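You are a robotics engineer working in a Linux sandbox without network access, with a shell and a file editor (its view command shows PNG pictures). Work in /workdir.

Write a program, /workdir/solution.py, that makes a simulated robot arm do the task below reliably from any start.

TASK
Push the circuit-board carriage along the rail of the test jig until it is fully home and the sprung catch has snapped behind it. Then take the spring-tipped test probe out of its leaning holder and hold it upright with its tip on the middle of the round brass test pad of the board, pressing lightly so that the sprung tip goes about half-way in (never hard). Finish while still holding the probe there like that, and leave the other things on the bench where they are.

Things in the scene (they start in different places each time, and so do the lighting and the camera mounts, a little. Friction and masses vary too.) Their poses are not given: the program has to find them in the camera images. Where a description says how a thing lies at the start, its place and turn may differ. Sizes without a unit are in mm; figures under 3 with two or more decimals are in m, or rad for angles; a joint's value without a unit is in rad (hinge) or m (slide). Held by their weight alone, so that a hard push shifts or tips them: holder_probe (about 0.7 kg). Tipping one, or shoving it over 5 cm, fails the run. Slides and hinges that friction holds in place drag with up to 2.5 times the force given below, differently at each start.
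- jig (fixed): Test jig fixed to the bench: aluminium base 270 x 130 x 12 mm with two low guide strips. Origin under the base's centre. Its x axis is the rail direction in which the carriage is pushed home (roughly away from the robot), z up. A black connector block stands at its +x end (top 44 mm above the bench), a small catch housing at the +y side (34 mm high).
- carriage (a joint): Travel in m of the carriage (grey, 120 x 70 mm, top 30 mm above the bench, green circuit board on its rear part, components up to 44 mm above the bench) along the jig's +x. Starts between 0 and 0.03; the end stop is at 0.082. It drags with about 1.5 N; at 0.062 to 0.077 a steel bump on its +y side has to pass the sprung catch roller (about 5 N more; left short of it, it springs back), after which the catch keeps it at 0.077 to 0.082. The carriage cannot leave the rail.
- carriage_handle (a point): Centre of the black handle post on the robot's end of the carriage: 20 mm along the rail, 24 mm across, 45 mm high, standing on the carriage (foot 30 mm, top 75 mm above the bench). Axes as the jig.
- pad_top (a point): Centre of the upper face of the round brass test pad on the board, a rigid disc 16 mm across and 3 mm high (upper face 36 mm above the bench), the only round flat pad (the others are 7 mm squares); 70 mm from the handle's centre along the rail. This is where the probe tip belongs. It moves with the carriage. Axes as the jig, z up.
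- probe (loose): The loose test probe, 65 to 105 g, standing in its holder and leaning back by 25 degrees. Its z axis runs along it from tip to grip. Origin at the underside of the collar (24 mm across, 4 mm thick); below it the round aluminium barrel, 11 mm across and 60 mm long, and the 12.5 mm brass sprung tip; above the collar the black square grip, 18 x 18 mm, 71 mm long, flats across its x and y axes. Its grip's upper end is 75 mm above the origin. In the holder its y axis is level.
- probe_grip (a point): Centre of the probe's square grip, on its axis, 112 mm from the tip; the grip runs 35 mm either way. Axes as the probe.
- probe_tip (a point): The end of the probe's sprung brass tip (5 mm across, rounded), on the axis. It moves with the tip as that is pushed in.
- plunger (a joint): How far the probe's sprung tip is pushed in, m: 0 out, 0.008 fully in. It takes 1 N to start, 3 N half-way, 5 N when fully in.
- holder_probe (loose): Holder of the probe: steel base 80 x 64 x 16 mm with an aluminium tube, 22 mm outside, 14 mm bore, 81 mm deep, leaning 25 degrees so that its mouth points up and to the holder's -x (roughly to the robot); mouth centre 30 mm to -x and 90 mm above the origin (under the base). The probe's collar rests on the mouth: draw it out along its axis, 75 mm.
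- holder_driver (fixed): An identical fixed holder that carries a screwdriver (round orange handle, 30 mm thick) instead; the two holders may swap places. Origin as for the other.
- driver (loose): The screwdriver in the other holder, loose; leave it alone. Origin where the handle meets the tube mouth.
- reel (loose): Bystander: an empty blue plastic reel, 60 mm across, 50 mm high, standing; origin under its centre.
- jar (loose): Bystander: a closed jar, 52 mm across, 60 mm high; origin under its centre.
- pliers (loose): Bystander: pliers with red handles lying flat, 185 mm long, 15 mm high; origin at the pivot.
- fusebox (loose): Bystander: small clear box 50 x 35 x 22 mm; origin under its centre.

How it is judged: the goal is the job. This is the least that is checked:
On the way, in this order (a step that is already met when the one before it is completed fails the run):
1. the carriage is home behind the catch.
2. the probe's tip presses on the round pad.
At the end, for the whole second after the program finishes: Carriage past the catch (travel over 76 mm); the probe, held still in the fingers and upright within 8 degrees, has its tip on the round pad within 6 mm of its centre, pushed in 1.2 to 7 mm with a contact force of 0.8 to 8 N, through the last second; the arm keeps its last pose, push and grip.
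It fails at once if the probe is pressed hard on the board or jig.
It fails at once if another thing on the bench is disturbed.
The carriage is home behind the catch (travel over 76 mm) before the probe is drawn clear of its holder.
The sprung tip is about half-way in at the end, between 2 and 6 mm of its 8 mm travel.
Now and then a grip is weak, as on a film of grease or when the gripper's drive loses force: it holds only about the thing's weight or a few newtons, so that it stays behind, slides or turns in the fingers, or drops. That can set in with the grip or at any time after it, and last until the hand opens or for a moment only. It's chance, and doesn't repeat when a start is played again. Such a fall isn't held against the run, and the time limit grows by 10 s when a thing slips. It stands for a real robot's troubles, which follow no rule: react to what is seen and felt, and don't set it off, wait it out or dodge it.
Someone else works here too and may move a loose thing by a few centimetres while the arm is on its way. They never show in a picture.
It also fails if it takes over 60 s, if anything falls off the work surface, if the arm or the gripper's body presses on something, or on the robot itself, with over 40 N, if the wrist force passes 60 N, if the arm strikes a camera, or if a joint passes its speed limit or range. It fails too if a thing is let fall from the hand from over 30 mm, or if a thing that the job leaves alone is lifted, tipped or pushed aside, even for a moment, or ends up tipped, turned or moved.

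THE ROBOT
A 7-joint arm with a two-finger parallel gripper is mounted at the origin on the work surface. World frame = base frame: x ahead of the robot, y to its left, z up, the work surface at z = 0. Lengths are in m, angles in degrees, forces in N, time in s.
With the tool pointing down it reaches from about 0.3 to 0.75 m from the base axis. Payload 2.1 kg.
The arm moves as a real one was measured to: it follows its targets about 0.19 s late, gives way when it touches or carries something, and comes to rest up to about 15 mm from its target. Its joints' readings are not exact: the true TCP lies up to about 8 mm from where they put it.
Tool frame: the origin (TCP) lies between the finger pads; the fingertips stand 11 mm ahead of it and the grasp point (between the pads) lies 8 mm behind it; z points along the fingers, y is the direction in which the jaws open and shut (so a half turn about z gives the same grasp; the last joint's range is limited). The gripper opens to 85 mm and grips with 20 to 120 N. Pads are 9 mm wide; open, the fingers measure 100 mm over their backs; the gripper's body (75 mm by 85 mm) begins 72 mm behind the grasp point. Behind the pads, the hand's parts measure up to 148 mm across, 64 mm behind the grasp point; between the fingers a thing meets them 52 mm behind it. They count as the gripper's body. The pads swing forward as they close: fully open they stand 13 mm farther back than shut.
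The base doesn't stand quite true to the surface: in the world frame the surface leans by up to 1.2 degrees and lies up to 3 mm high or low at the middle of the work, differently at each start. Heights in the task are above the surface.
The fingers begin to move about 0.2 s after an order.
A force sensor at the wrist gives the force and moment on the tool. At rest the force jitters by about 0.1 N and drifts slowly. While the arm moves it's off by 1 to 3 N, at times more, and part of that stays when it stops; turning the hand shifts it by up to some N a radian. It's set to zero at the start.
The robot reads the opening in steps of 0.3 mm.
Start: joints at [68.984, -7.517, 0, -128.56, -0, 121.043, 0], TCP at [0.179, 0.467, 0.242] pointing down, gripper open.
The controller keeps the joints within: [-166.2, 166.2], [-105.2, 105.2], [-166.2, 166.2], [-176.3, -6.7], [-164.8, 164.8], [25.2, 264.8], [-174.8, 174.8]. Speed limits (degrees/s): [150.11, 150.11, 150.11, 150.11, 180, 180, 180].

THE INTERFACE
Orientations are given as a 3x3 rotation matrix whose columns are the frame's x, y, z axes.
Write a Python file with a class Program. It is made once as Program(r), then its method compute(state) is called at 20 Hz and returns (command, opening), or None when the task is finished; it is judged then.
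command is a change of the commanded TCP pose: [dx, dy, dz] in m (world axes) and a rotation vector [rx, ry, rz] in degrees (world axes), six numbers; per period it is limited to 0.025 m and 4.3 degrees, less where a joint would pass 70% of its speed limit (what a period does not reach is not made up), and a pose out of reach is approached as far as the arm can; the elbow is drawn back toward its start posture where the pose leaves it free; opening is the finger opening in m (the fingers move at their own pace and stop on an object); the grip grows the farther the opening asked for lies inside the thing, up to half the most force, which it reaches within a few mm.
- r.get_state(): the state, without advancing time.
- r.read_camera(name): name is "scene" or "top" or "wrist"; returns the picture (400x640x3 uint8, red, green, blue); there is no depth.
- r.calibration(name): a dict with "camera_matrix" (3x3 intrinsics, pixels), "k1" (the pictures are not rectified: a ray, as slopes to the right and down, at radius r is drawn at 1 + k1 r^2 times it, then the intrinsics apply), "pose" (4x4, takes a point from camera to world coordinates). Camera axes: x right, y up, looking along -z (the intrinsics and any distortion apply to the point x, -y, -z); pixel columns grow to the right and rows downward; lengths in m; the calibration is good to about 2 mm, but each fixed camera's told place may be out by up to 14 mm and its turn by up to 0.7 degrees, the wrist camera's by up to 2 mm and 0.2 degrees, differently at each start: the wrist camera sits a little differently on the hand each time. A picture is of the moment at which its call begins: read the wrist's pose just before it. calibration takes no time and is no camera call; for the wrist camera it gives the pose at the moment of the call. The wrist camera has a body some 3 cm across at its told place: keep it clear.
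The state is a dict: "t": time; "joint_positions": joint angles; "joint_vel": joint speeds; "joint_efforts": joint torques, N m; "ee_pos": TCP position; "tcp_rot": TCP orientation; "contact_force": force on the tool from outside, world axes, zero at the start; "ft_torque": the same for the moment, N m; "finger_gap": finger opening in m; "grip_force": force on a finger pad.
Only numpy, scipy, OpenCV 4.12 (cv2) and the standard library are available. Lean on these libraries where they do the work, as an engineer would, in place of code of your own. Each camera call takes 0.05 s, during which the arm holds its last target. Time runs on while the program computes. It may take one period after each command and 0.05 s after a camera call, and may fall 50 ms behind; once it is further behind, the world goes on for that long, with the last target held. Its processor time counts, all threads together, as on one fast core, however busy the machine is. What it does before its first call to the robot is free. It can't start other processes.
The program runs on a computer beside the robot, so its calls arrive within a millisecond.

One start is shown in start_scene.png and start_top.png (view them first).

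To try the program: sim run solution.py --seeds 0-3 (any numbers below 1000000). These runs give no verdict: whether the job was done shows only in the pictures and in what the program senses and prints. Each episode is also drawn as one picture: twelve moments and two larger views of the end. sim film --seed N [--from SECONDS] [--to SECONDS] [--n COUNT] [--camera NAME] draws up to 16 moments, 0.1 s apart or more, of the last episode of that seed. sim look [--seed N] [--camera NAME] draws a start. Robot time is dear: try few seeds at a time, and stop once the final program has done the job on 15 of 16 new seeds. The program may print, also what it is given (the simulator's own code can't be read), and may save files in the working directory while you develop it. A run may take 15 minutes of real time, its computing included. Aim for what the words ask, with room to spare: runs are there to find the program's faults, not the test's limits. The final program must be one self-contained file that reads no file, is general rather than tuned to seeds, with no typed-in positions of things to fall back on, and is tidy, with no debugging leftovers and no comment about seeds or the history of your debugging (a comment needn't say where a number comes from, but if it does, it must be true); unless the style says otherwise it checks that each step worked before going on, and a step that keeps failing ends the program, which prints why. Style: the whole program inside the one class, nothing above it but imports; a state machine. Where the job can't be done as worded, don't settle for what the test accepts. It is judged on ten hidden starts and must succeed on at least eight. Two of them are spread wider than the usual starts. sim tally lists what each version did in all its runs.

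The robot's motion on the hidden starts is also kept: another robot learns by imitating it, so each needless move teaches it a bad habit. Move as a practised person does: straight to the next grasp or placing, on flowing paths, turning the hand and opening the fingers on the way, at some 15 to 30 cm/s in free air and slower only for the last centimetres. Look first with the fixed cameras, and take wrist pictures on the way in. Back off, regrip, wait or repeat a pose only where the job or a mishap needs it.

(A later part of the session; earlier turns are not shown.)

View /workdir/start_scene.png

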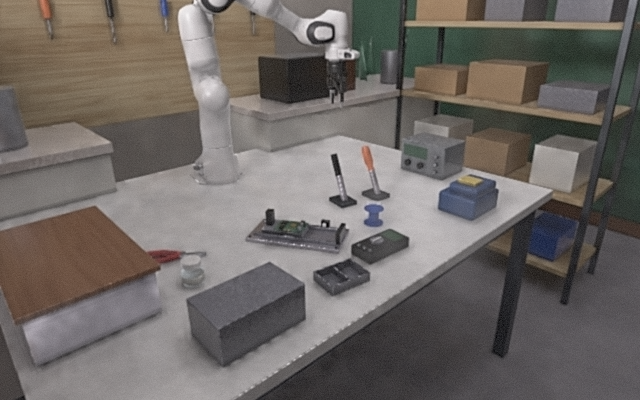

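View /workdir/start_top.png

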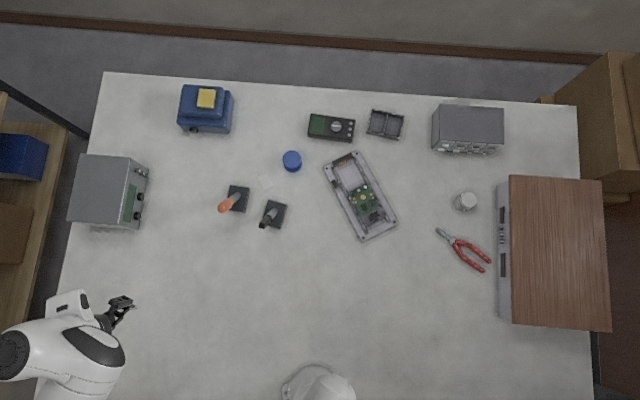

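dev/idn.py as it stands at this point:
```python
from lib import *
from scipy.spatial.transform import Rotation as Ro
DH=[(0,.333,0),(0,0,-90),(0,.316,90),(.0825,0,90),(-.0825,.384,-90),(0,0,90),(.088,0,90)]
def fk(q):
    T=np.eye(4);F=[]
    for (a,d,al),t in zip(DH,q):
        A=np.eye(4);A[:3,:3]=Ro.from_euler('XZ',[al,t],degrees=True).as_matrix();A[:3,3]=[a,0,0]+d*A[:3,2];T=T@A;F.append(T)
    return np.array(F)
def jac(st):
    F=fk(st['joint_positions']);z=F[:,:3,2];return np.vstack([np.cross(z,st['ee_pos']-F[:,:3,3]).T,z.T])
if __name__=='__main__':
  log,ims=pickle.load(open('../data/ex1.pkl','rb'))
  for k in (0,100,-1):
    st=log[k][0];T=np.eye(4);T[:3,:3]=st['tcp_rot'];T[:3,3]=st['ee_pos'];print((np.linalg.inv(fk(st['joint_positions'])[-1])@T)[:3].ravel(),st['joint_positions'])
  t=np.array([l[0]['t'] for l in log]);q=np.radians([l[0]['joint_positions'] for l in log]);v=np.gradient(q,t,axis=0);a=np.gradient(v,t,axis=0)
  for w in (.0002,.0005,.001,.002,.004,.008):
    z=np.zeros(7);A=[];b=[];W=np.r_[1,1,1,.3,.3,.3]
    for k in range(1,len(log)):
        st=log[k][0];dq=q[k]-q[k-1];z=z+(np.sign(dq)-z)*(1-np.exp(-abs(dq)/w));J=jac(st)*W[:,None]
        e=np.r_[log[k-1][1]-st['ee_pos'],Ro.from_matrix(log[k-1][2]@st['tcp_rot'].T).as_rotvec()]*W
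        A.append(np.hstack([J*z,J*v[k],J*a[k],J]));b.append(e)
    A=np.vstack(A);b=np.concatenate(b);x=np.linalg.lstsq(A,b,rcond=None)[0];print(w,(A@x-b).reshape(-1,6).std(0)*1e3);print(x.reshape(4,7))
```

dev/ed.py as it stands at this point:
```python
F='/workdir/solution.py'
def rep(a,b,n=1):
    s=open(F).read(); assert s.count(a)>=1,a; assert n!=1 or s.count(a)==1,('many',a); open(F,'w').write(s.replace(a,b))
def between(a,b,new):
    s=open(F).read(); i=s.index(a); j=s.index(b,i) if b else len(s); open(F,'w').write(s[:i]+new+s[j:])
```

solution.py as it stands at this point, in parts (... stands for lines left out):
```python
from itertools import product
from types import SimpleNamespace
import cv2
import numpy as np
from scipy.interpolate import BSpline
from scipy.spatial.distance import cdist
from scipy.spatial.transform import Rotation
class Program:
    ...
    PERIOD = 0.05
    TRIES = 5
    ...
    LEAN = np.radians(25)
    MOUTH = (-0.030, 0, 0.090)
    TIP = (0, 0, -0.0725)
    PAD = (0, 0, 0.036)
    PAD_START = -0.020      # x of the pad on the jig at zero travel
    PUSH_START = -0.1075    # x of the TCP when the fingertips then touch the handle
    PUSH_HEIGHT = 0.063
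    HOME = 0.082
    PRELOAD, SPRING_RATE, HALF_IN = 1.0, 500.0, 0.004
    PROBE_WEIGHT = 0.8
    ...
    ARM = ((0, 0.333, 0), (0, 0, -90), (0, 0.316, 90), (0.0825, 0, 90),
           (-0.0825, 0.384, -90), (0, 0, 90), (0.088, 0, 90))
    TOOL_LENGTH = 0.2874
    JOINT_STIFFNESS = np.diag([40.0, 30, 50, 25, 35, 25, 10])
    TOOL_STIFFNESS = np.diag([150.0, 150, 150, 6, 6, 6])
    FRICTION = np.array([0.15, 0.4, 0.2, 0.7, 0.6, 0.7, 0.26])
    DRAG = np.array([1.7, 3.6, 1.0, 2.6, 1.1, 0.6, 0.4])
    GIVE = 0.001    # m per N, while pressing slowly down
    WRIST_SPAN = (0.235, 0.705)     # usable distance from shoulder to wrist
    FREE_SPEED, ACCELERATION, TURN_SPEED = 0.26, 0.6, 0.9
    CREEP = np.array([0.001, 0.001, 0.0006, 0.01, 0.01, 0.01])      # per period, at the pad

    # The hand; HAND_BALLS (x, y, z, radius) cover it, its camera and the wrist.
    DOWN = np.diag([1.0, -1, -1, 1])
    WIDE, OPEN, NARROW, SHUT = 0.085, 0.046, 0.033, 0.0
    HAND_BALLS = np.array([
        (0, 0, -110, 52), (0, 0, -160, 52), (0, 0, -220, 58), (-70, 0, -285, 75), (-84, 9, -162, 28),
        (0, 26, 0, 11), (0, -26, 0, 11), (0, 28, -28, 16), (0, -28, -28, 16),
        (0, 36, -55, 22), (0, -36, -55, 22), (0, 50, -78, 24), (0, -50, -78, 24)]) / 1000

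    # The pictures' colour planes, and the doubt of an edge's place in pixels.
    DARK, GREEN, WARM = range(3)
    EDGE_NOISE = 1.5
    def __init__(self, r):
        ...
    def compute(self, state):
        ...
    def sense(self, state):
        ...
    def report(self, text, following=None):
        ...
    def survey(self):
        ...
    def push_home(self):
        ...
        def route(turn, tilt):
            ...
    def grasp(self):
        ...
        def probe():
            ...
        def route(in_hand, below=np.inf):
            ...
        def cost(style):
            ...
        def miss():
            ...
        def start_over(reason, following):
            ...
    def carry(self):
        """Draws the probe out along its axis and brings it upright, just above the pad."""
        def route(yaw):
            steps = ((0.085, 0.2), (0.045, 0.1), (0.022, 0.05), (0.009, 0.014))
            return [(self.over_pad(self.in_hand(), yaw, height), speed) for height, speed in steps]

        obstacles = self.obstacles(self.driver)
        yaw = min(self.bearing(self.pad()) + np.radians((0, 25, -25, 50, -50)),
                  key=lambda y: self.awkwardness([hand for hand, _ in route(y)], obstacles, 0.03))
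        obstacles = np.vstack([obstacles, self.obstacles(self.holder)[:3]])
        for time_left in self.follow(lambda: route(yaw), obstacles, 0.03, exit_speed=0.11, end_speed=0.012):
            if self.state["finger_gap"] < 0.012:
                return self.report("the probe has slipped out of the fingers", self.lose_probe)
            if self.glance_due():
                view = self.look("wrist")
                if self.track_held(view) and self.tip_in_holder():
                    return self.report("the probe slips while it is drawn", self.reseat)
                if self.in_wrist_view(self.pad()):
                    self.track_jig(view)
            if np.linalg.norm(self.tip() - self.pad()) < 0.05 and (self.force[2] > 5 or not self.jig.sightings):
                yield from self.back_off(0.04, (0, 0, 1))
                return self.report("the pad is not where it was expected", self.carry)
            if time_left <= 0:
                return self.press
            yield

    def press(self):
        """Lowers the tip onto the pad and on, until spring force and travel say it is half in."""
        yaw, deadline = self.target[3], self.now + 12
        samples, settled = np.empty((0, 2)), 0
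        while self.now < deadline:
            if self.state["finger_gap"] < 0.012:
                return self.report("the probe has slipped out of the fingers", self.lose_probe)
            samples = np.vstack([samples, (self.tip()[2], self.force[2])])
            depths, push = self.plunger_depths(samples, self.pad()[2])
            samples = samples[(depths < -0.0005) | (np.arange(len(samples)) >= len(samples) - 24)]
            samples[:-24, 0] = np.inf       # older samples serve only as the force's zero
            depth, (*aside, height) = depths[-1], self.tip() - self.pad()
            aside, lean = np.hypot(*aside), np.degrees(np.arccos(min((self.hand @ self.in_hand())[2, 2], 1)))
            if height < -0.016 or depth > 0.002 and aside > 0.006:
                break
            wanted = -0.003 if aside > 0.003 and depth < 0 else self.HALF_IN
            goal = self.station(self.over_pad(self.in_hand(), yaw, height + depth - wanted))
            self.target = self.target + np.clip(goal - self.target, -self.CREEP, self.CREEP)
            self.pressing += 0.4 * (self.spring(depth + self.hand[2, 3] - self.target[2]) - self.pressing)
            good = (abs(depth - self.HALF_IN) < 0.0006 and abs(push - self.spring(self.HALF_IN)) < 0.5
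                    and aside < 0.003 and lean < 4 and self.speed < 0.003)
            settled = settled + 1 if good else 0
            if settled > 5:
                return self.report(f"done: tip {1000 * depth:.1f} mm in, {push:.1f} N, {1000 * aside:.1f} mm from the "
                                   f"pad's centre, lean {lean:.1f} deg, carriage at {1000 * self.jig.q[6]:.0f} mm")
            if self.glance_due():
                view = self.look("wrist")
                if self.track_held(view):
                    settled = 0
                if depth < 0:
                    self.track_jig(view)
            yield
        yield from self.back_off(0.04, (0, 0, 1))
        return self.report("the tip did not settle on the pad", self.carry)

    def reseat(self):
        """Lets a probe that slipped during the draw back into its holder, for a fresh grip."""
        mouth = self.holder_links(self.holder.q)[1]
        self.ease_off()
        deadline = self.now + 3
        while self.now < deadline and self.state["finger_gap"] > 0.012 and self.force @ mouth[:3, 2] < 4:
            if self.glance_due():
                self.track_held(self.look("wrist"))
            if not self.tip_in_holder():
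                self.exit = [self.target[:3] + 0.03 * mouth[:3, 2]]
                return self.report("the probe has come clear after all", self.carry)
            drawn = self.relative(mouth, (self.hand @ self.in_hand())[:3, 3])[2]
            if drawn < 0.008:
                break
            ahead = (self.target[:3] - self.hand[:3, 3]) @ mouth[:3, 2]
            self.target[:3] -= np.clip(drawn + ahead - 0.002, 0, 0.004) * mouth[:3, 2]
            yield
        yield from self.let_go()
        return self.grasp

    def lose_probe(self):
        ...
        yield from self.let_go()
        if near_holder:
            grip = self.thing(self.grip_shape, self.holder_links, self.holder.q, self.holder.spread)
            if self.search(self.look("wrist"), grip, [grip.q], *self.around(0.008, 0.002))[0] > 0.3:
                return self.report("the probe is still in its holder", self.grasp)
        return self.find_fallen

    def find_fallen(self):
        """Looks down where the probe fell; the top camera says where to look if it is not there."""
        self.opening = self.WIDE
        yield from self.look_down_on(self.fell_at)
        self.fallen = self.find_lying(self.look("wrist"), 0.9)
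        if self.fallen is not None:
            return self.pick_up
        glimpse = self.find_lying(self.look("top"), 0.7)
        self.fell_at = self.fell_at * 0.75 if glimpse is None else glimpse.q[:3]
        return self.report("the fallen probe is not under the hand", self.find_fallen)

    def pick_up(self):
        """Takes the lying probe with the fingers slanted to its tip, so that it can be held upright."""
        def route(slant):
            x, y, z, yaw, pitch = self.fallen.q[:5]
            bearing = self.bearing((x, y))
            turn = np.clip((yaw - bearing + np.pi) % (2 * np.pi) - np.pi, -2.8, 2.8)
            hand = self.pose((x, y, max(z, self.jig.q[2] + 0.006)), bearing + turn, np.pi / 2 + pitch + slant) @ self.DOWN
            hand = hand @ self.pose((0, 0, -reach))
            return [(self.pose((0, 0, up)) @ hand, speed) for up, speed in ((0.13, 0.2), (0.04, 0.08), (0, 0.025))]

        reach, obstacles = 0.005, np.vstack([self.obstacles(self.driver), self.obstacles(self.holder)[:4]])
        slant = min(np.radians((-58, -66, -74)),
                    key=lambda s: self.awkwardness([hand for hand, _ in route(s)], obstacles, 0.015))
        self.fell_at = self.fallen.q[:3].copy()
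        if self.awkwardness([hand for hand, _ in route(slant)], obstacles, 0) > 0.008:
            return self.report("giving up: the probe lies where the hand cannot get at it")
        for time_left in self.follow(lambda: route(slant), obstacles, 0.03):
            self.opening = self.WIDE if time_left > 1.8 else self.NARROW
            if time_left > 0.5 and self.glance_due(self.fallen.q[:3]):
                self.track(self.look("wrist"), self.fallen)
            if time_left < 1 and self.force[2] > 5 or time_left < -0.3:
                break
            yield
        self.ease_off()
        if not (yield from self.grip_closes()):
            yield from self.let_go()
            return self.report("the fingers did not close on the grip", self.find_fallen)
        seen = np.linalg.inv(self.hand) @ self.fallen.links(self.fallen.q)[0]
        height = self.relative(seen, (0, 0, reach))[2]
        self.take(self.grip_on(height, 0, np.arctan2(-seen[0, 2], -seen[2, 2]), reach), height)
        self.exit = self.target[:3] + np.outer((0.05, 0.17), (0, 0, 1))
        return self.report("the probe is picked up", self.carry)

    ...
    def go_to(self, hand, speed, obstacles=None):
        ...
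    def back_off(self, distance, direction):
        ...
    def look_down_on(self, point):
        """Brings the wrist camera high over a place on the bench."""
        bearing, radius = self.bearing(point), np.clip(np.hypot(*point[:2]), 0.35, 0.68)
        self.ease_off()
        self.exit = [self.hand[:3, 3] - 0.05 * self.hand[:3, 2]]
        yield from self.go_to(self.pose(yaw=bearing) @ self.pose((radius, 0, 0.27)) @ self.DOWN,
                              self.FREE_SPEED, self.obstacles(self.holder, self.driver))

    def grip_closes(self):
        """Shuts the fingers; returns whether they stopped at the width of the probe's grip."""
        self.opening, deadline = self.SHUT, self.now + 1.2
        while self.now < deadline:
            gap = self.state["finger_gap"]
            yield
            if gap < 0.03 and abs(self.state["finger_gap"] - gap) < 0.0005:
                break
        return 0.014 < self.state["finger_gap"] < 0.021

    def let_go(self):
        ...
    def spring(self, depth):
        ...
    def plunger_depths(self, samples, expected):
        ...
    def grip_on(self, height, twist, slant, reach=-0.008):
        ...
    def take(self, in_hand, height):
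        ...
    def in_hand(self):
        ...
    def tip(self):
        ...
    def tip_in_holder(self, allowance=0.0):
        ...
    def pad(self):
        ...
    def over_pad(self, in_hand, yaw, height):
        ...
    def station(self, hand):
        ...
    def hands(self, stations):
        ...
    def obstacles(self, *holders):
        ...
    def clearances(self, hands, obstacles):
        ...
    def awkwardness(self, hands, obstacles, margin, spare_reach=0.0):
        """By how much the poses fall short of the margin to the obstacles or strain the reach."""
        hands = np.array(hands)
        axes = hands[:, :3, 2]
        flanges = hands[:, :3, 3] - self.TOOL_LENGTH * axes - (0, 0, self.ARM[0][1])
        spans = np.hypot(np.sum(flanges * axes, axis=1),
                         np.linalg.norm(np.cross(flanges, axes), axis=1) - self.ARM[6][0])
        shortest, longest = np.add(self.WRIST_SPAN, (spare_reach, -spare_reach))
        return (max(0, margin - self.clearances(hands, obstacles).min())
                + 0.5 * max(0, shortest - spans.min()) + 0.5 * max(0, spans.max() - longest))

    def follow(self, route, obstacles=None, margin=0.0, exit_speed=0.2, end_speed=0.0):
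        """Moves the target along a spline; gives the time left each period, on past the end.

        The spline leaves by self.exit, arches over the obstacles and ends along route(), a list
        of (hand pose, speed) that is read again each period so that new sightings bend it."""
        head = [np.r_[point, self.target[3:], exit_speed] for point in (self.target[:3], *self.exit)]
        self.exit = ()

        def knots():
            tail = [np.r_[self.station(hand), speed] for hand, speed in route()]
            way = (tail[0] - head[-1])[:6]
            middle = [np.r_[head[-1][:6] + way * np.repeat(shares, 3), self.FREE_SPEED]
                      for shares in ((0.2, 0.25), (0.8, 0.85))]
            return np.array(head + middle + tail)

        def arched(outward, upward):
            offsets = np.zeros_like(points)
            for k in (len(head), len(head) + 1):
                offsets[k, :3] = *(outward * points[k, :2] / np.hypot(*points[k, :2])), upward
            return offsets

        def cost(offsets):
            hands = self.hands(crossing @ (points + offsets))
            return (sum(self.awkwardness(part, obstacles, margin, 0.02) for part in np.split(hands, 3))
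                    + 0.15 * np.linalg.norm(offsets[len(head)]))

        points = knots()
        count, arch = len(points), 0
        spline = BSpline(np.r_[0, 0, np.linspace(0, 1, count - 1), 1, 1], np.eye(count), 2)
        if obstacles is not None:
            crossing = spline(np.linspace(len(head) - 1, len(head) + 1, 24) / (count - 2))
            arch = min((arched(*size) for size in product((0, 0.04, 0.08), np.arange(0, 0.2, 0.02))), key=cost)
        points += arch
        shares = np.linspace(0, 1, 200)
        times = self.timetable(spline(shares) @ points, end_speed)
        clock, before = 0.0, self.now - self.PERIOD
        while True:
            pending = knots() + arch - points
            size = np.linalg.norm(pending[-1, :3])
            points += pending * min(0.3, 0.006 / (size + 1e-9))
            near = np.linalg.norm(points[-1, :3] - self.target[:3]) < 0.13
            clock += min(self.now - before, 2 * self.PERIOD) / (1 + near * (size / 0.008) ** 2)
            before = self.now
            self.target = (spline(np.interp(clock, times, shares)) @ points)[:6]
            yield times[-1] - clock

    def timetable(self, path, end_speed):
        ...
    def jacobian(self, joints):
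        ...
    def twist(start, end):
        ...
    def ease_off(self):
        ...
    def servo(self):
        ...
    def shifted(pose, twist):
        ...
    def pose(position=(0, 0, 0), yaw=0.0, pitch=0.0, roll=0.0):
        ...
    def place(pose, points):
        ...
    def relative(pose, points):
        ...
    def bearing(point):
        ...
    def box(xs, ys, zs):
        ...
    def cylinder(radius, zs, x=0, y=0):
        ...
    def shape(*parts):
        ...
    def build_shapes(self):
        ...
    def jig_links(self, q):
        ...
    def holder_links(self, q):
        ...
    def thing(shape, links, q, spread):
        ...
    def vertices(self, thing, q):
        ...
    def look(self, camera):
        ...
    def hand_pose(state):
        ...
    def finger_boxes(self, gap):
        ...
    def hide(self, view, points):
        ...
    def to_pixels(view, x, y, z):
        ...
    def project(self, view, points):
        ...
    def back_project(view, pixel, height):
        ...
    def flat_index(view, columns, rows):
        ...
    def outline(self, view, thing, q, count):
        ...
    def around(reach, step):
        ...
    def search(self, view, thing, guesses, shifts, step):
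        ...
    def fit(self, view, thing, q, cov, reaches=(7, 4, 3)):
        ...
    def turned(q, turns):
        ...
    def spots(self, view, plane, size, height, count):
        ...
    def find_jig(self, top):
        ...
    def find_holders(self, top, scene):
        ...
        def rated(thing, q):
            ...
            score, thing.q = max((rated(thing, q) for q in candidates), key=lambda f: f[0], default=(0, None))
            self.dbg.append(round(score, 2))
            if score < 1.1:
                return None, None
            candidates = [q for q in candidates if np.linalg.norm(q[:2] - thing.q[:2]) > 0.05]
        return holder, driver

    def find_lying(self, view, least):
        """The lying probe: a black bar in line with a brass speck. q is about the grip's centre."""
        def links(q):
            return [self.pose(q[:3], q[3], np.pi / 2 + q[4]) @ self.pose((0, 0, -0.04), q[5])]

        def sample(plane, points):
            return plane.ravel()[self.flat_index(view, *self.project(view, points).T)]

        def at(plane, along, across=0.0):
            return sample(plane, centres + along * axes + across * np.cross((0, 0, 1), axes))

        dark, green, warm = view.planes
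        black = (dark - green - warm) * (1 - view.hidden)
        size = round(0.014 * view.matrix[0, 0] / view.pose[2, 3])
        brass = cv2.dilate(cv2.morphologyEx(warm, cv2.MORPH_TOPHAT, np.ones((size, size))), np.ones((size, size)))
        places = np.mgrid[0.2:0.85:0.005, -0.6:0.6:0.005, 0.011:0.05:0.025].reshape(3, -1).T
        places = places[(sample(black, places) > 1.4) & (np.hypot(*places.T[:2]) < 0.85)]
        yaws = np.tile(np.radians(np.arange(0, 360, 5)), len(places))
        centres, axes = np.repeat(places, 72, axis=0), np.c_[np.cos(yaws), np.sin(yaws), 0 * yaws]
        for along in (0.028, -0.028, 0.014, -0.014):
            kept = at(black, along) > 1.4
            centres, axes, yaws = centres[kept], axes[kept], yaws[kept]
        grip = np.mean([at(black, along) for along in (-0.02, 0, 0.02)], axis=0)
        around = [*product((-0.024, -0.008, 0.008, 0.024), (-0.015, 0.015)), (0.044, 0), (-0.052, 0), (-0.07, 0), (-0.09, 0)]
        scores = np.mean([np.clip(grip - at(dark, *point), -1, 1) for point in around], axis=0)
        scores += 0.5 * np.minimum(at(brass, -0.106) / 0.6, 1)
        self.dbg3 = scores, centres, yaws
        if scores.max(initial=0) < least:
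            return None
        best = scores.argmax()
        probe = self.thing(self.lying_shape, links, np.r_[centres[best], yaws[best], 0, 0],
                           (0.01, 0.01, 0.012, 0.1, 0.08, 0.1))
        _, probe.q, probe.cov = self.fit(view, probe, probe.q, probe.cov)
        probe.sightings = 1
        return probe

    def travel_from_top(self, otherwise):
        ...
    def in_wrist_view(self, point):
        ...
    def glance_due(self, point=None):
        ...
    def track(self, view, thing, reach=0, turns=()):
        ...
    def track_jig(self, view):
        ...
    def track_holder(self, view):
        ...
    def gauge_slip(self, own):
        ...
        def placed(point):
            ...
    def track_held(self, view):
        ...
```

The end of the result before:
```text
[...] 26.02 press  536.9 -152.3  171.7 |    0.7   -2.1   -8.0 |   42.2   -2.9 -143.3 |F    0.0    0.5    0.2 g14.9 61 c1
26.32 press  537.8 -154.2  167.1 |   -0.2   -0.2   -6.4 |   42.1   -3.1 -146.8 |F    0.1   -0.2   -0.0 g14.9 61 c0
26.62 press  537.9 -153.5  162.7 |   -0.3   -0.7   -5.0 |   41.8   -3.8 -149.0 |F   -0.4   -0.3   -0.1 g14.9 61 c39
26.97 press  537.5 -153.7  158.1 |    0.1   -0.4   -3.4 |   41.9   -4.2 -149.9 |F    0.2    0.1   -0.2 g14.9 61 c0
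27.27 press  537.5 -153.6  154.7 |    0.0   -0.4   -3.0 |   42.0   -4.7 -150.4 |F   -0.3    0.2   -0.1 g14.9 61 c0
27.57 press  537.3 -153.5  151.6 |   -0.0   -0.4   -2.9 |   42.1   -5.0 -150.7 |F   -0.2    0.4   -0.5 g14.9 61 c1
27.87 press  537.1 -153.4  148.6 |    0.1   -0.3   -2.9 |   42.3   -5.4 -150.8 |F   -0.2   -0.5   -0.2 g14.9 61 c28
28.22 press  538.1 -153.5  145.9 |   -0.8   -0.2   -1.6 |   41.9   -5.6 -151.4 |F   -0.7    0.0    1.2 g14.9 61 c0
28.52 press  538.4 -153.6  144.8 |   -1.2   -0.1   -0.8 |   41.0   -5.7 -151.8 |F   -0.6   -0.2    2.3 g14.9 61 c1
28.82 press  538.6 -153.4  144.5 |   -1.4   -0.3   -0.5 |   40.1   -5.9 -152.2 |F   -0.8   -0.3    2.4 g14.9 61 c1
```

```bash
cd /workdir/dev; python3 - <<'E'
from idn import *
log,_=pickle.load(open('../data/r15.pkl','rb'))
for l in log[::5]:
    st=l['st']
    if 19<st['t']<27: print(round(st['t'],2),st['joint_positions'].round(),np.degrees(l['target'][3:]).round(),np.linalg.svd(jac(st))[1][[0,-1]].round(3),l['bias'].round(3))
E
```

```text
19.07 [ -21.    9.   -6. -148.   66.  144.   41.] [-128.   32.   -0.] [1.996 0.158] [-0.    -0.    -0.    -0.002  0.002  0.   ]
19.37 [ -22.    9.   -5. -148.   65.  144.   42.] [-128.   32.   -0.] [1.995 0.159] [-0.001 -0.001 -0.    -0.005  0.002  0.001]
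19.72 [ -23.    3.   -5. -149.   59.  143.   49.] [-128.   32.   -0.] [1.989 0.164] [-0.    -0.     0.    -0.004 -0.001  0.001]
20.02 [ -24.   -3.   -5. -151.   53.  140.   55.] [-128.   32.   -0.] [1.978 0.172] [-0.001  0.     0.    -0.004 -0.001  0.001]
20.32 [ -25.   -8.   -5. -151.   48.  137.   60.] [-128.   31.   -0.] [1.963 0.182] [-0.001  0.001  0.    -0.004 -0.001  0.001]
20.62 [ -25.  -11.   -5. -150.   44.  134.   65.] [-125.   29.   -0.] [1.948 0.194] [-0.001  0.     0.    -0.003  0.    -0.   ]
20.97 [ -26.  -14.   -3. -145.   31.  127.   71.] [-111.   18.   -0.] [1.922 0.219] [-0.001  0.    -0.    -0.004  0.    -0.001]
21.27 [ -25.  -12.    1. -139.   19.  124.   73.] [-99.   8.  -0.] [1.911 0.219] [-0.     0.    -0.002 -0.01   0.003  0.011]
21.57 [ -23.   -9.    4. -136.    9.  125.   73.] [-87.  -1.  -0.] [1.91  0.216] [-0.    -0.    -0.001  0.004 -0.005 -0.003]
21.87 [ -22.   -9.    6. -136.   -1.  128.   71.] [-75. -10.  -0.] [1.919 0.215] [-0.001  0.001  0.002  0.01  -0.005 -0.007]
22.22 [ -21.  -12.    9. -140.  -14.  135.   69.] [-61. -21.  -0.] [1.947 0.214] [-0.001  0.001  0.003  0.01  -0.001 -0.005]
22.52 [ -21.  -14.   10. -145.  -25.  144.   67.] [-49. -31.  -0.] [1.974 0.196] [-0.001  0.001  0.004  0.009  0.003 -0.006]
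22.82 [ -24.  -16.   11. -151.  -39.  157.   68.] [-37. -41.  -0.] [2.001 0.134] [-0.001  0.     0.004  0.006  0.008 -0.008]
23.12 [ -32.  -17.   14. -153.  -54.  168.   73.] [-25. -50.  -0.] [2.018 0.081] [ 0.002  0.001  0.005 -0.014 -0.008  0.023]
23.47 [ -44.  -17.   21. -152.  -78.  177.   90.] [-16. -57.  -0.] [2.021 0.045] [ 0.011  0.001  0.006 -0.054 -0.069  0.117]
23.77 [ -47.  -15.   23. -148. -107.  179.  115.] [-16. -57.  -0.] [2.005 0.048] [ 0.021 -0.001  0.001 -0.082 -0.137  0.214]
24.07 [ -37.  -12.   16. -144. -136.  177.  142.] [-16. -57.  -0.] [1.981 0.067] [ 0.035 -0.005 -0.019 -0.112 -0.215  0.319]
24.37 [ -20.   -8.    2. -143. -159.  171.  162.] [-16. -57.  -0.] [1.972 0.092] [ 0.047 -0.007 -0.051 -0.134 -0.282  0.413]
24.72 [  10.   -7.  -27. -143. -162.  167.  162.] [-16. -57.  -0.] [1.986 0.089] [ 0.05  -0.008 -0.079 -0.152 -0.314  0.472]
25.02 [  34.   -8.  -52. -143. -163.  164.  159.] [-16. -57.  -0.] [1.981 0.07 ] [ 0.047 -0.005 -0.106 -0.162 -0.324  0.518]
25.32 [  50.  -12.  -70. -145. -163.  162.  154.] [-16. -57.  -0.] [1.978 0.056] [ 0.043 -0.002 -0.125 -0.162 -0.327  0.543]
25.62 [  56.  -17.  -77. -146. -163.  160.  149.] [-16. -57.  -0.] [1.978 0.063] [ 0.042 -0.002 -0.138 -0.162 -0.325  0.549]
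25.97 [  60.  -21.  -82. -148. -161.  156.  143.] [-16. -57.  -0.] [1.98  0.073] [ 0.042 -0.003 -0.143 -0.16  -0.315  0.549]
26.27 [  63.  -24.  -85. -148. -161.  155.  139.] [-16. -57.  -0.] [1.981 0.081] [ 0.042 -0.003 -0.146 -0.158 -0.306  0.548]
26.57 [  64.  -27.  -87. -148. -159.  154.  135.] [-16. -57.  -0.] [1.983 0.09 ] [ 0.042 -0.004 -0.149 -0.158 -0.298  0.546]
26.87 [  65.  -29.  -89. -148. -158.  152.  132.] [-16. -57.  -0.] [1.984 0.098] [ 0.042 -0.004 -0.15  -0.159 -0.292  0.546]
```

```bash
cd /workdir/dev; python3 - <<'E'
from ed import *
between("    def find_fallen(","    def pick_up(",'''    def find_fallen(self):
        """Looks down where the probe fell, then to either side of that, nearer and farther."""
        self.opening = self.WIDE
        for shift in ((0, 0, 0), (-0.16, 0, 0), (0, -0.25, 0), (0.16, 0, 0), (0, 0.25, 0)):
            yield from self.look_down_on(self.fell_at + shift)
            self.fallen = self.find_lying(self.look("wrist"))
            if self.fallen is not None:
                return self.pick_up
        return self.report("giving up: the fallen probe is not to be seen")

''')
rep("def find_lying(self, view, least)","def find_lying(self, view)");rep("< least:","< 1.33:")
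rep("return 0.014 < self","return 0.012 < self");rep('["finger_gap"] < 0.012','["finger_gap"] < self.EMPTY',2);rep('["finger_gap"] > 0.012','["finger_gap"] > self.EMPTY')
rep("    HAND_BALLS = np","    EMPTY = 0.010   # a smaller gap holds no probe\n    HAND_BALLS = np")
between("            middle = [np.r_[head","            return np.array(head","""            # Before a large tilt the hand is turned first, or the wrist would flip over.
            turns = (0.95, 1) if way[4] < -1 else (0.25, 0.85)
            middle = [np.r_[head[-1][:6] + way * (gone, gone, gone, turn, tilt, tilt), self.FREE_SPEED]
                      for gone, turn, tilt in zip((0.2, 0.8), turns, (0.25, 0.85))]
""")
rep("        self.exit = [self.hand[:3, 3] - 0.05 * self.hand[:3, 2]]\n","        if self.hand[2, 3] < 0.2:\n            self.exit = [self.hand[:3, 3] - 0.06 * self.hand[:3, 2]]\n")
E
cat > kin.py <<'E'
import sys,io,contextlib;sys.path.insert(0,'..')
from idn import *; from solution import Program
from multiprocessing import Pool
Q0=np.radians([68.984,-7.517,0,-128.56,0,121.043,0]);LO=np.radians([-166,-105,-166,-176.3,-164.8,25,-174.8]);HI=np.radians([166,105,166,-6.7,164.8,264.8,174.8])
def kin(q):
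    F=fk(np.degrees(q));T=F[-1].copy();T[:3,3]+=.2874*T[:3,2];z=F[:,:3,2];return T,np.vstack([np.cross(z,T[:3,3]-F[:,:3,3]).T,z.T])
class P(Program):
    FRICTION=np.zeros(7);DRAG=np.zeros(7);PROBE_WEIGHT=0
    def glance_due(s,p=None): s.jig.sightings=1;return False
    def travel_from_top(s,o): return o
    def press(s):
        yield
        return s.report('done')
def one(seed):
    g=np.random.default_rng(seed);U=g.uniform
    while 1:
        j=[U(.46,.70),U(-.3,.02),0,U(-.9,.45),0,0,U(0,.03)];h,d=([U(.38,.70),U(.05,.40),0,U(-.7,.7),0,0,0,0] for _ in (0,1))
        J=Program.pose(j[:3],j[3]);f=lambda a:np.linalg.norm(np.maximum(abs(Program.relative(J,np.array(a[:3]))[:2])-(.135,.065),0))
        if np.hypot(h[0]-d[0],h[1]-d[1])>.105 and min(f(h),f(d))>.06 and np.hypot(*j[:2])<.72 and np.hypot(*h[:2])<.74:break
    hist=[Q0]*7;q=Q0.copy();t=0;p=None
    def state():
        m=np.mean(hist[-6:-3],0);T,_=kin(m);F=np.zeros(3);x=Program.relative(J,T[:3,3])[0]+.1075-.082
        if x>0 and T[2,3]<.08 and p.running.__name__=='push_home': F=-21*J[:3,0]
        return dict(t=t,joint_positions=np.degrees(m),ee_pos=T[:3,3],tcp_rot=T[:3,:3],contact_force=F,finger_gap=.017)
    class R: get_state=staticmethod(state)
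    p=P(R);p.jig=p.thing(p.jig_shape,p.jig_links,j,np.ones(7));p.holder=p.thing(0,0,h,np.ones(8));p.driver=p.thing(0,0,d,np.ones(8));p.running=p.push_home();cl={};bias=0;o=io.StringIO();lat=0
    with contextlib.redirect_stdout(o):
      while t<40:
        c=p.compute(state())
        if c is None:break
        T,Jm=kin(q);G=p.shifted(T,np.r_[c[0][:3],np.radians(c[0][3:])]);n=q+(np.eye(7)-np.linalg.pinv(Jm)@Jm)@(Q0-q)*.01
        for _ in range(3): T,Jm=kin(n);n=np.clip(n+Jm.T@np.linalg.solve(Jm@Jm.T+1e-4*np.eye(6),p.twist(T,G)),LO,HI)
        q=q+(n-q)/max(1,abs(np.degrees(n-q)).max()/5.25);hist.append(q);t+=.05;n=p.running.__name__
        cl[n]=min(cl.get(n,1),p.clearances(p.hand[None],p.obstacles(p.driver,*([p.holder] if n=='push_home' else [])))[0]);bias=max(bias,np.linalg.norm(p.bias[:3]))
    H=np.degrees(hist);return seed,'done' in o.getvalue() and o.getvalue().count('\n')==3,round(t,1),(np.array(list(cl.values()))[:3]*1e3).round(),round(bias*1e3),np.round(p.grasp_style,2),H[:,3].min().round(),H[:,3].max().round(),abs(H[:,[2,4,6]]).max(0).round(),np.round([j[0],j[1],j[3],h[0],h[1],h[3],d[0],d[1],d[3]],2)
if __name__=='__main__':
  with Pool(4) as pl: rs=pl.map(one,range(160))
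  for r in rs:
    if not r[1] or r[3].min()<16 or r[4]>12 or r[5][1]: print(*r)
  from collections import Counter; print(Counter(str(r[5]) for r in rs),np.percentile([r[2] for r in rs],[0,50,100]))
E
OMP_NUM_THREADS=1 OPENBLAS_NUM_THREADS=1 python3 kin.py
```

```text
1 True 15.8 [194.  30.  30.] 20 [0.03 0.   0.  ] -167.0 -84.0 [140.  37.  98.] [ 0.58 -0.26 -0.06  0.58  0.37 -0.64  0.55  0.21 -0.61]
4 True 13.5 [ 91. 150. 151.] 35 [0.03 0.   0.  ] -160.0 -63.0 [134.  50.  61.] [ 0.69 -0.14  0.42  0.57  0.18  0.42  0.44  0.36  0.06]
7 True 13.5 [163. 103.  66.] 36 [0.03 0.   0.  ] -164.0 -92.0 [ 63.  60. 111.] [ 0.61 -0.01  0.15  0.48  0.36 -0.69  0.64  0.33 -0.04]
14 True 15.2 [145.  87.  88.] 34 [0.03 0.   0.  ] -165.0 -63.0 [79. 62. 95.] [ 0.64 -0.28 -0.03  0.51  0.23 -0.38  0.59  0.39 -0.28]
21 True 14.4 [88. 38. 38.] 28 [0.03 0.   0.  ] -163.0 -78.0 [59. 59. 70.] [ 0.65 -0.11  0.06  0.58  0.39 -0.11  0.42  0.39  0.25]
40 True 13.9 [89. 75. 88.] 16 [0.03 0.   0.  ] -163.0 -85.0 [137.  28.  60.] [ 0.64 -0.08  0.37  0.6   0.37 -0.03  0.49  0.26  0.32]
42 True 15.2 [105.  73.  26.] 27 [0.03 0.   0.  ] -162.0 -77.0 [137.  51.  70.] [ 0.65 -0.16  0.26  0.41  0.39  0.37  0.63  0.09 -0.07]
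44 True 12.3 [ 90. 167. 162.] 20 [0.03 0.   0.  ] -159.0 -57.0 [75. 63. 89.] [ 0.69 -0.17  0.37  0.61  0.06  0.42  0.67  0.23 -0.42]
45 True 13.4 [146.  34.  29.] 25 [0.03 0.   0.  ] -166.0 -93.0 [141.  24.  41.] [ 0.6  -0.13  0.13  0.54  0.32  0.41  0.57  0.19  0.24]
46 True 14.7 [ 64. 121. 168.] 29 [0.03 0.   0.  ] -158.0 -68.0 [74. 62. 86.] [ 0.67 -0.14  0.17  0.61  0.32 -0.61  0.41  0.19 -0.24]
48 True 13.7 [110. 175. 175.] 17 [0.03 0.   0.21] -166.0 -90.0 [129.  34.  25.] [ 0.49 -0.27 -0.26  0.44  0.17  0.24  0.61  0.31 -0.27]
51 True 11.9 [104. 105. 105.] 32 [0.03 0.   0.  ] -165.0 -88.0 [62. 57. 60.] [ 0.59 -0.19 -0.15  0.65  0.06  0.35  0.5   0.14 -0.54]
57 True 12.9 [77. 68. 67.] 14 [0.03 0.   0.  ] -165.0 -85.0 [137.  56.  68.] [ 0.62 -0.15  0.24  0.51  0.1  -0.1   0.61  0.15 -0.23]
59 True 11.8 [47. 45. 60.] 20 [0.03 0.   0.  ] -158.0 -98.0 [ 29.  47. 105.] [ 0.6  -0.04 -0.74  0.44  0.11 -0.69  0.69  0.09  0.61]
60 True 14.9 [85. 27. 27.] 33 [0.04 0.   0.  ] -166.0 -64.0 [72. 60. 68.] [ 0.62 -0.29 -0.13  0.57  0.25  0.03  0.45  0.2  -0.54]
67 True 14.2 [62. 34. 64.] 30 [0.03 0.   0.  ] -165.0 -91.0 [145.  44.  79.] [ 0.56 -0.26 -0.21  0.57  0.2  -0.27  0.49  0.08  0.58]
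71 True 11.7 [ 79. 143. 142.] 30 [0.03 0.   0.21] -166.0 -96.0 [125.  32.  31.] [ 0.52 -0.13  0.13  0.45  0.07  0.03  0.44  0.26 -0.65]
72 True 12.7 [ 61. 196. 181.] 21 [0.03 0.   0.35] -167.0 -58.0 [50. 45. 38.] [ 0.56 -0.2  -0.3   0.4   0.06  0.2   0.69  0.1   0.28]
74 True 13.6 [168.  19.  18.] 32 [0.04 0.   0.  ] -160.0 -64.0 [61. 58. 97.] [ 0.67 -0.13  0.01  0.56  0.23 -0.69  0.62  0.39  0.39]
78 True 12.9 [ 64. 162. 164.] 33 [0.03 0.   0.  ] -158.0 -60.0 [75. 62. 74.] [ 0.66 -0.22  0.06  0.66  0.13  0.6   0.42  0.2   0.61]
79 True 14.9 [ 55. 111.  82.] 34 [0.03 0.   0.1 ] -171.0 -45.0 [79. 62. 75.] [ 0.64 -0.29 -0.02  0.4   0.22  0.66  0.62  0.1   0.11]
83 True 12.7 [171.  87.  86.] 38 [0.03 0.   0.  ] -165.0 -99.0 [144.  33.  40.] [ 0.58 -0.12  0.04  0.55  0.2   0.16  0.66  0.24  0.64]
86 True 14.7 [67. 27. 27.] 29 [0.04 0.   0.  ] -166.0 -78.0 [142.  33.  34.] [ 0.61 -0.24 -0.07  0.5   0.33  0.64  0.42  0.19 -0.22]
89 True 13.3 [142.  35.  32.] 39 [0.03 0.   0.  ] -167.0 -95.0 [148.  29.  31.] [ 0.6  -0.05  0.09  0.55  0.37  0.39  0.59  0.15 -0.45]
97 True 14.3 [56. 59. 96.] 27 [0.03 0.   0.  ] -160.0 -82.0 [ 50.  48. 114.] [ 0.62 -0.16 -0.2   0.44  0.31 -0.65  0.4   0.17  0.26]
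109 True 12.0 [86. 14. 11.] 42 [0.04 0.   0.35] -166.0 -57.0 [148.  29.  53.] [ 0.59 -0.03  0.11  0.57  0.12 -0.49  0.54  0.24  0.7 ]
111 True 14.9 [60. 36. 36.] 33 [0.03 0.   0.  ] -166.0 -54.0 [137.  49. 100.] [ 0.67 -0.24  0.13  0.41  0.11 -0.54  0.5   0.22  0.4 ]
123 True 14.2 [138. 106. 106.] 17 [0.03 0.   0.  ] -165.0 -90.0 [129.  55.  55.] [ 0.58 -0.22  0.21  0.62  0.27  0.6   0.45  0.33  0.03]
124 True 13.8 [119.  49.  57.] 26 [0.03 0.   0.  ] -159.0 -82.0 [71. 63. 89.] [ 0.65 -0.05  0.41  0.59  0.38 -0.45  0.57  0.2  -0.21]
140 True 13.1 [ 53.  75. 116.] 40 [0.03 0.   0.  ] -159.0 -87.0 [145.  36.  62.] [ 0.62 -0.1   0.05  0.57  0.25 -0.04  0.45  0.11  0.67]
148 True 13.8 [70. 36. 36.] 40 [0.03 0.   0.  ] -165.0 -89.0 [143.  28.  43.] [ 0.61 -0.12  0.1   0.5   0.38  0.5   0.45  0.26  0.2 ]
151 True 14.0 [189.  87.  69.] 56 [0.03 0.   0.  ] -167.0 -94.0 [140.  41. 103.] [ 0.58 -0.18  0.06  0.53  0.22 -0.69  0.67  0.2  -0.04]
Counter({'[0.03 0.   0.  ]': 133, '[0.03 0.   0.1 ]': 9, '[0.03 0.   0.21]': 6, '[0.03 0.   0.35]': 5, '[0.04 0.   0.  ]': 5, '[0.05 0.   0.  ]': 1, '[0.04 0.   0.35]': 1}) [10.9 13.3 16.3]
```

```bash
cd /workdir/dev; python3 - <<'E'
from ed import *
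between("        spans = np.hypot(np.sum(flanges","    def follow(",'''        sideways = np.cross(axes, np.cross(flanges, axes))
        wrists = flanges - self.ARM[6][0] * sideways / np.linalg.norm(sideways, axis=1, keepdims=True)
        spans = np.linalg.norm(wrists, axis=1)
        reserves = (spans.min() - self.WRIST_SPAN[0], self.WRIST_SPAN[1] - spans.max(),
                    np.hypot(*wrists.T[:2]).min() - self.WRIST_RADIUS)
        return (max(0, margin - self.clearances(hands, obstacles).min())
                + 0.5 * sum(max(0, spare_reach - reserve) for reserve in reserves))

''')
rep("    FREE_SPEED, ACC","    WRIST_RADIUS = 0.19             # least distance of the wrist from the base axis\n    FREE_SPEED, ACC")
E
OMP_NUM_THREADS=1 OPENBLAS_NUM_THREADS=1 python3 kin.py
```

```text
1 True 15.8 [158.  33.  30.] 25 [0.03 0.   0.  ] -164.0 -84.0 [140.  36.  98.] [ 0.58 -0.26 -0.06  0.58  0.37 -0.64  0.55  0.21 -0.61]
4 True 13.5 [ 91. 150. 151.] 35 [0.03 0.   0.  ] -160.0 -63.0 [134.  50.  61.] [ 0.69 -0.14  0.42  0.57  0.18  0.42  0.44  0.36  0.06]
7 True 13.5 [163. 103.  66.] 36 [0.03 0.   0.  ] -164.0 -92.0 [ 63.  60. 111.] [ 0.61 -0.01  0.15  0.48  0.36 -0.69  0.64  0.33 -0.04]
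14 True 15.2 [145.  87.  88.] 34 [0.03 0.   0.  ] -165.0 -63.0 [79. 62. 95.] [ 0.64 -0.28 -0.03  0.51  0.23 -0.38  0.59  0.39 -0.28]
16 True 14.3 [56. 87. 87.] 15 [0.03 0.   0.1 ] -171.0 -31.0 [51. 52. 55.] [ 0.69 -0.2  -0.14  0.42  0.18  0.38  0.51  0.29  0.11]
21 True 14.4 [88. 38. 38.] 28 [0.03 0.   0.  ] -163.0 -78.0 [59. 59. 70.] [ 0.65 -0.11  0.06  0.58  0.39 -0.11  0.42  0.39  0.25]
40 True 13.9 [89. 75. 88.] 16 [0.03 0.   0.  ] -163.0 -85.0 [137.  28.  60.] [ 0.64 -0.08  0.37  0.6   0.37 -0.03  0.49  0.26  0.32]
42 True 15.2 [105.  73.  26.] 27 [0.03 0.   0.  ] -162.0 -77.0 [137.  51.  70.] [ 0.65 -0.16  0.26  0.41  0.39  0.37  0.63  0.09 -0.07]
44 True 12.3 [ 90. 167. 162.] 20 [0.03 0.   0.  ] -159.0 -57.0 [75. 63. 89.] [ 0.69 -0.17  0.37  0.61  0.06  0.42  0.67  0.23 -0.42]
45 True 13.4 [146.  34.  29.] 25 [0.03 0.   0.  ] -166.0 -93.0 [141.  24.  41.] [ 0.6  -0.13  0.13  0.54  0.32  0.41  0.57  0.19  0.24]
46 True 14.7 [ 64. 121. 168.] 29 [0.03 0.   0.  ] -158.0 -68.0 [74. 62. 86.] [ 0.67 -0.14  0.17  0.61  0.32 -0.61  0.41  0.19 -0.24]
48 True 13.7 [ 60. 175. 174.] 29 [0.03 0.   0.21] -166.0 -90.0 [130.  34.  26.] [ 0.49 -0.27 -0.26  0.44  0.17  0.24  0.61  0.31 -0.27]
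51 True 11.9 [104. 105. 105.] 32 [0.03 0.   0.  ] -165.0 -88.0 [62. 57. 60.] [ 0.59 -0.19 -0.15  0.65  0.06  0.35  0.5   0.14 -0.54]
57 True 12.9 [77. 68. 67.] 14 [0.03 0.   0.  ] -165.0 -85.0 [137.  56.  68.] [ 0.62 -0.15  0.24  0.51  0.1  -0.1   0.61  0.15 -0.23]
59 True 11.8 [47. 45. 60.] 20 [0.03 0.   0.  ] -158.0 -98.0 [ 29.  47. 105.] [ 0.6  -0.04 -0.74  0.44  0.11 -0.69  0.69  0.09  0.61]
60 True 14.9 [85. 27. 27.] 33 [0.04 0.   0.  ] -166.0 -64.0 [72. 60. 68.] [ 0.62 -0.29 -0.13  0.57  0.25  0.03  0.45  0.2  -0.54]
67 True 14.2 [62. 34. 64.] 30 [0.03 0.   0.  ] -165.0 -91.0 [145.  44.  79.] [ 0.56 -0.26 -0.21  0.57  0.2  -0.27  0.49  0.08  0.58]
71 True 11.8 [ 64. 143. 142.] 31 [0.03 0.   0.21] -166.0 -96.0 [126.  31.  33.] [ 0.52 -0.13  0.13  0.45  0.07  0.03  0.44  0.26 -0.65]
72 True 12.7 [ 57. 196. 181.] 21 [0.03 0.   0.35] -167.0 -58.0 [49. 44. 37.] [ 0.56 -0.2  -0.3   0.4   0.06  0.2   0.69  0.1   0.28]
74 True 13.6 [168.  19.  18.] 32 [0.04 0.   0.  ] -160.0 -64.0 [61. 58. 97.] [ 0.67 -0.13  0.01  0.56  0.23 -0.69  0.62  0.39  0.39]
78 True 12.9 [ 64. 162. 164.] 33 [0.03 0.   0.  ] -158.0 -60.0 [75. 62. 74.] [ 0.66 -0.22  0.06  0.66  0.13  0.6   0.42  0.2   0.61]
79 True 14.9 [ 55. 111.  82.] 34 [0.03 0.   0.1 ] -171.0 -45.0 [79. 62. 75.] [ 0.64 -0.29 -0.02  0.4   0.22  0.66  0.62  0.1   0.11]
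83 True 12.7 [124.  87.  86.] 38 [0.03 0.   0.  ] -163.0 -99.0 [145.  33.  41.] [ 0.58 -0.12  0.04  0.55  0.2   0.16  0.66  0.24  0.64]
86 True 14.7 [67. 27. 27.] 29 [0.04 0.   0.  ] -166.0 -78.0 [142.  33.  34.] [ 0.61 -0.24 -0.07  0.5   0.33  0.64  0.42  0.19 -0.22]
89 True 13.3 [142.  35.  32.] 39 [0.03 0.   0.  ] -167.0 -95.0 [148.  29.  31.] [ 0.6  -0.05  0.09  0.55  0.37  0.39  0.59  0.15 -0.45]
97 True 14.3 [56. 59. 96.] 27 [0.03 0.   0.  ] -160.0 -82.0 [ 50.  48. 114.] [ 0.62 -0.16 -0.2   0.44  0.31 -0.65  0.4   0.17  0.26]
109 True 12.0 [86. 14. 11.] 42 [0.04 0.   0.35] -166.0 -57.0 [148.  29.  53.] [ 0.59 -0.03  0.11  0.57  0.12 -0.49  0.54  0.24  0.7 ]
111 True 14.9 [60. 36. 36.] 33 [0.03 0.   0.  ] -166.0 -54.0 [137.  49. 100.] [ 0.67 -0.24  0.13  0.41  0.11 -0.54  0.5   0.22  0.4 ]
124 True 13.8 [119.  49.  57.] 26 [0.03 0.   0.  ] -159.0 -82.0 [71. 63. 89.] [ 0.65 -0.05  0.41  0.59  0.38 -0.45  0.57  0.2  -0.21]
140 True 13.1 [ 53.  75. 116.] 40 [0.03 0.   0.  ] -159.0 -87.0 [145.  36.  62.] [ 0.62 -0.1   0.05  0.57  0.25 -0.04  0.45  0.11  0.67]
148 True 13.8 [70. 36. 36.] 40 [0.03 0.   0.  ] -165.0 -89.0 [143.  28.  43.] [ 0.61 -0.12  0.1   0.5   0.38  0.5   0.45  0.26  0.2 ]
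151 True 13.8 [151.  88.  70.] 33 [0.03 0.   0.  ] -164.0 -94.0 [140.  39. 104.] [ 0.58 -0.18  0.06  0.53  0.22 -0.69  0.67  0.2  -0.04]
Counter({'[0.03 0.   0.  ]': 132, '[0.03 0.   0.1 ]': 10, '[0.03 0.   0.21]': 6, '[0.03 0.   0.35]': 5, '[0.04 0.   0.  ]': 5, '[0.05 0.   0.  ]': 1, '[0.04 0.   0.35]': 1}) [10.9 13.3 16.3]
```

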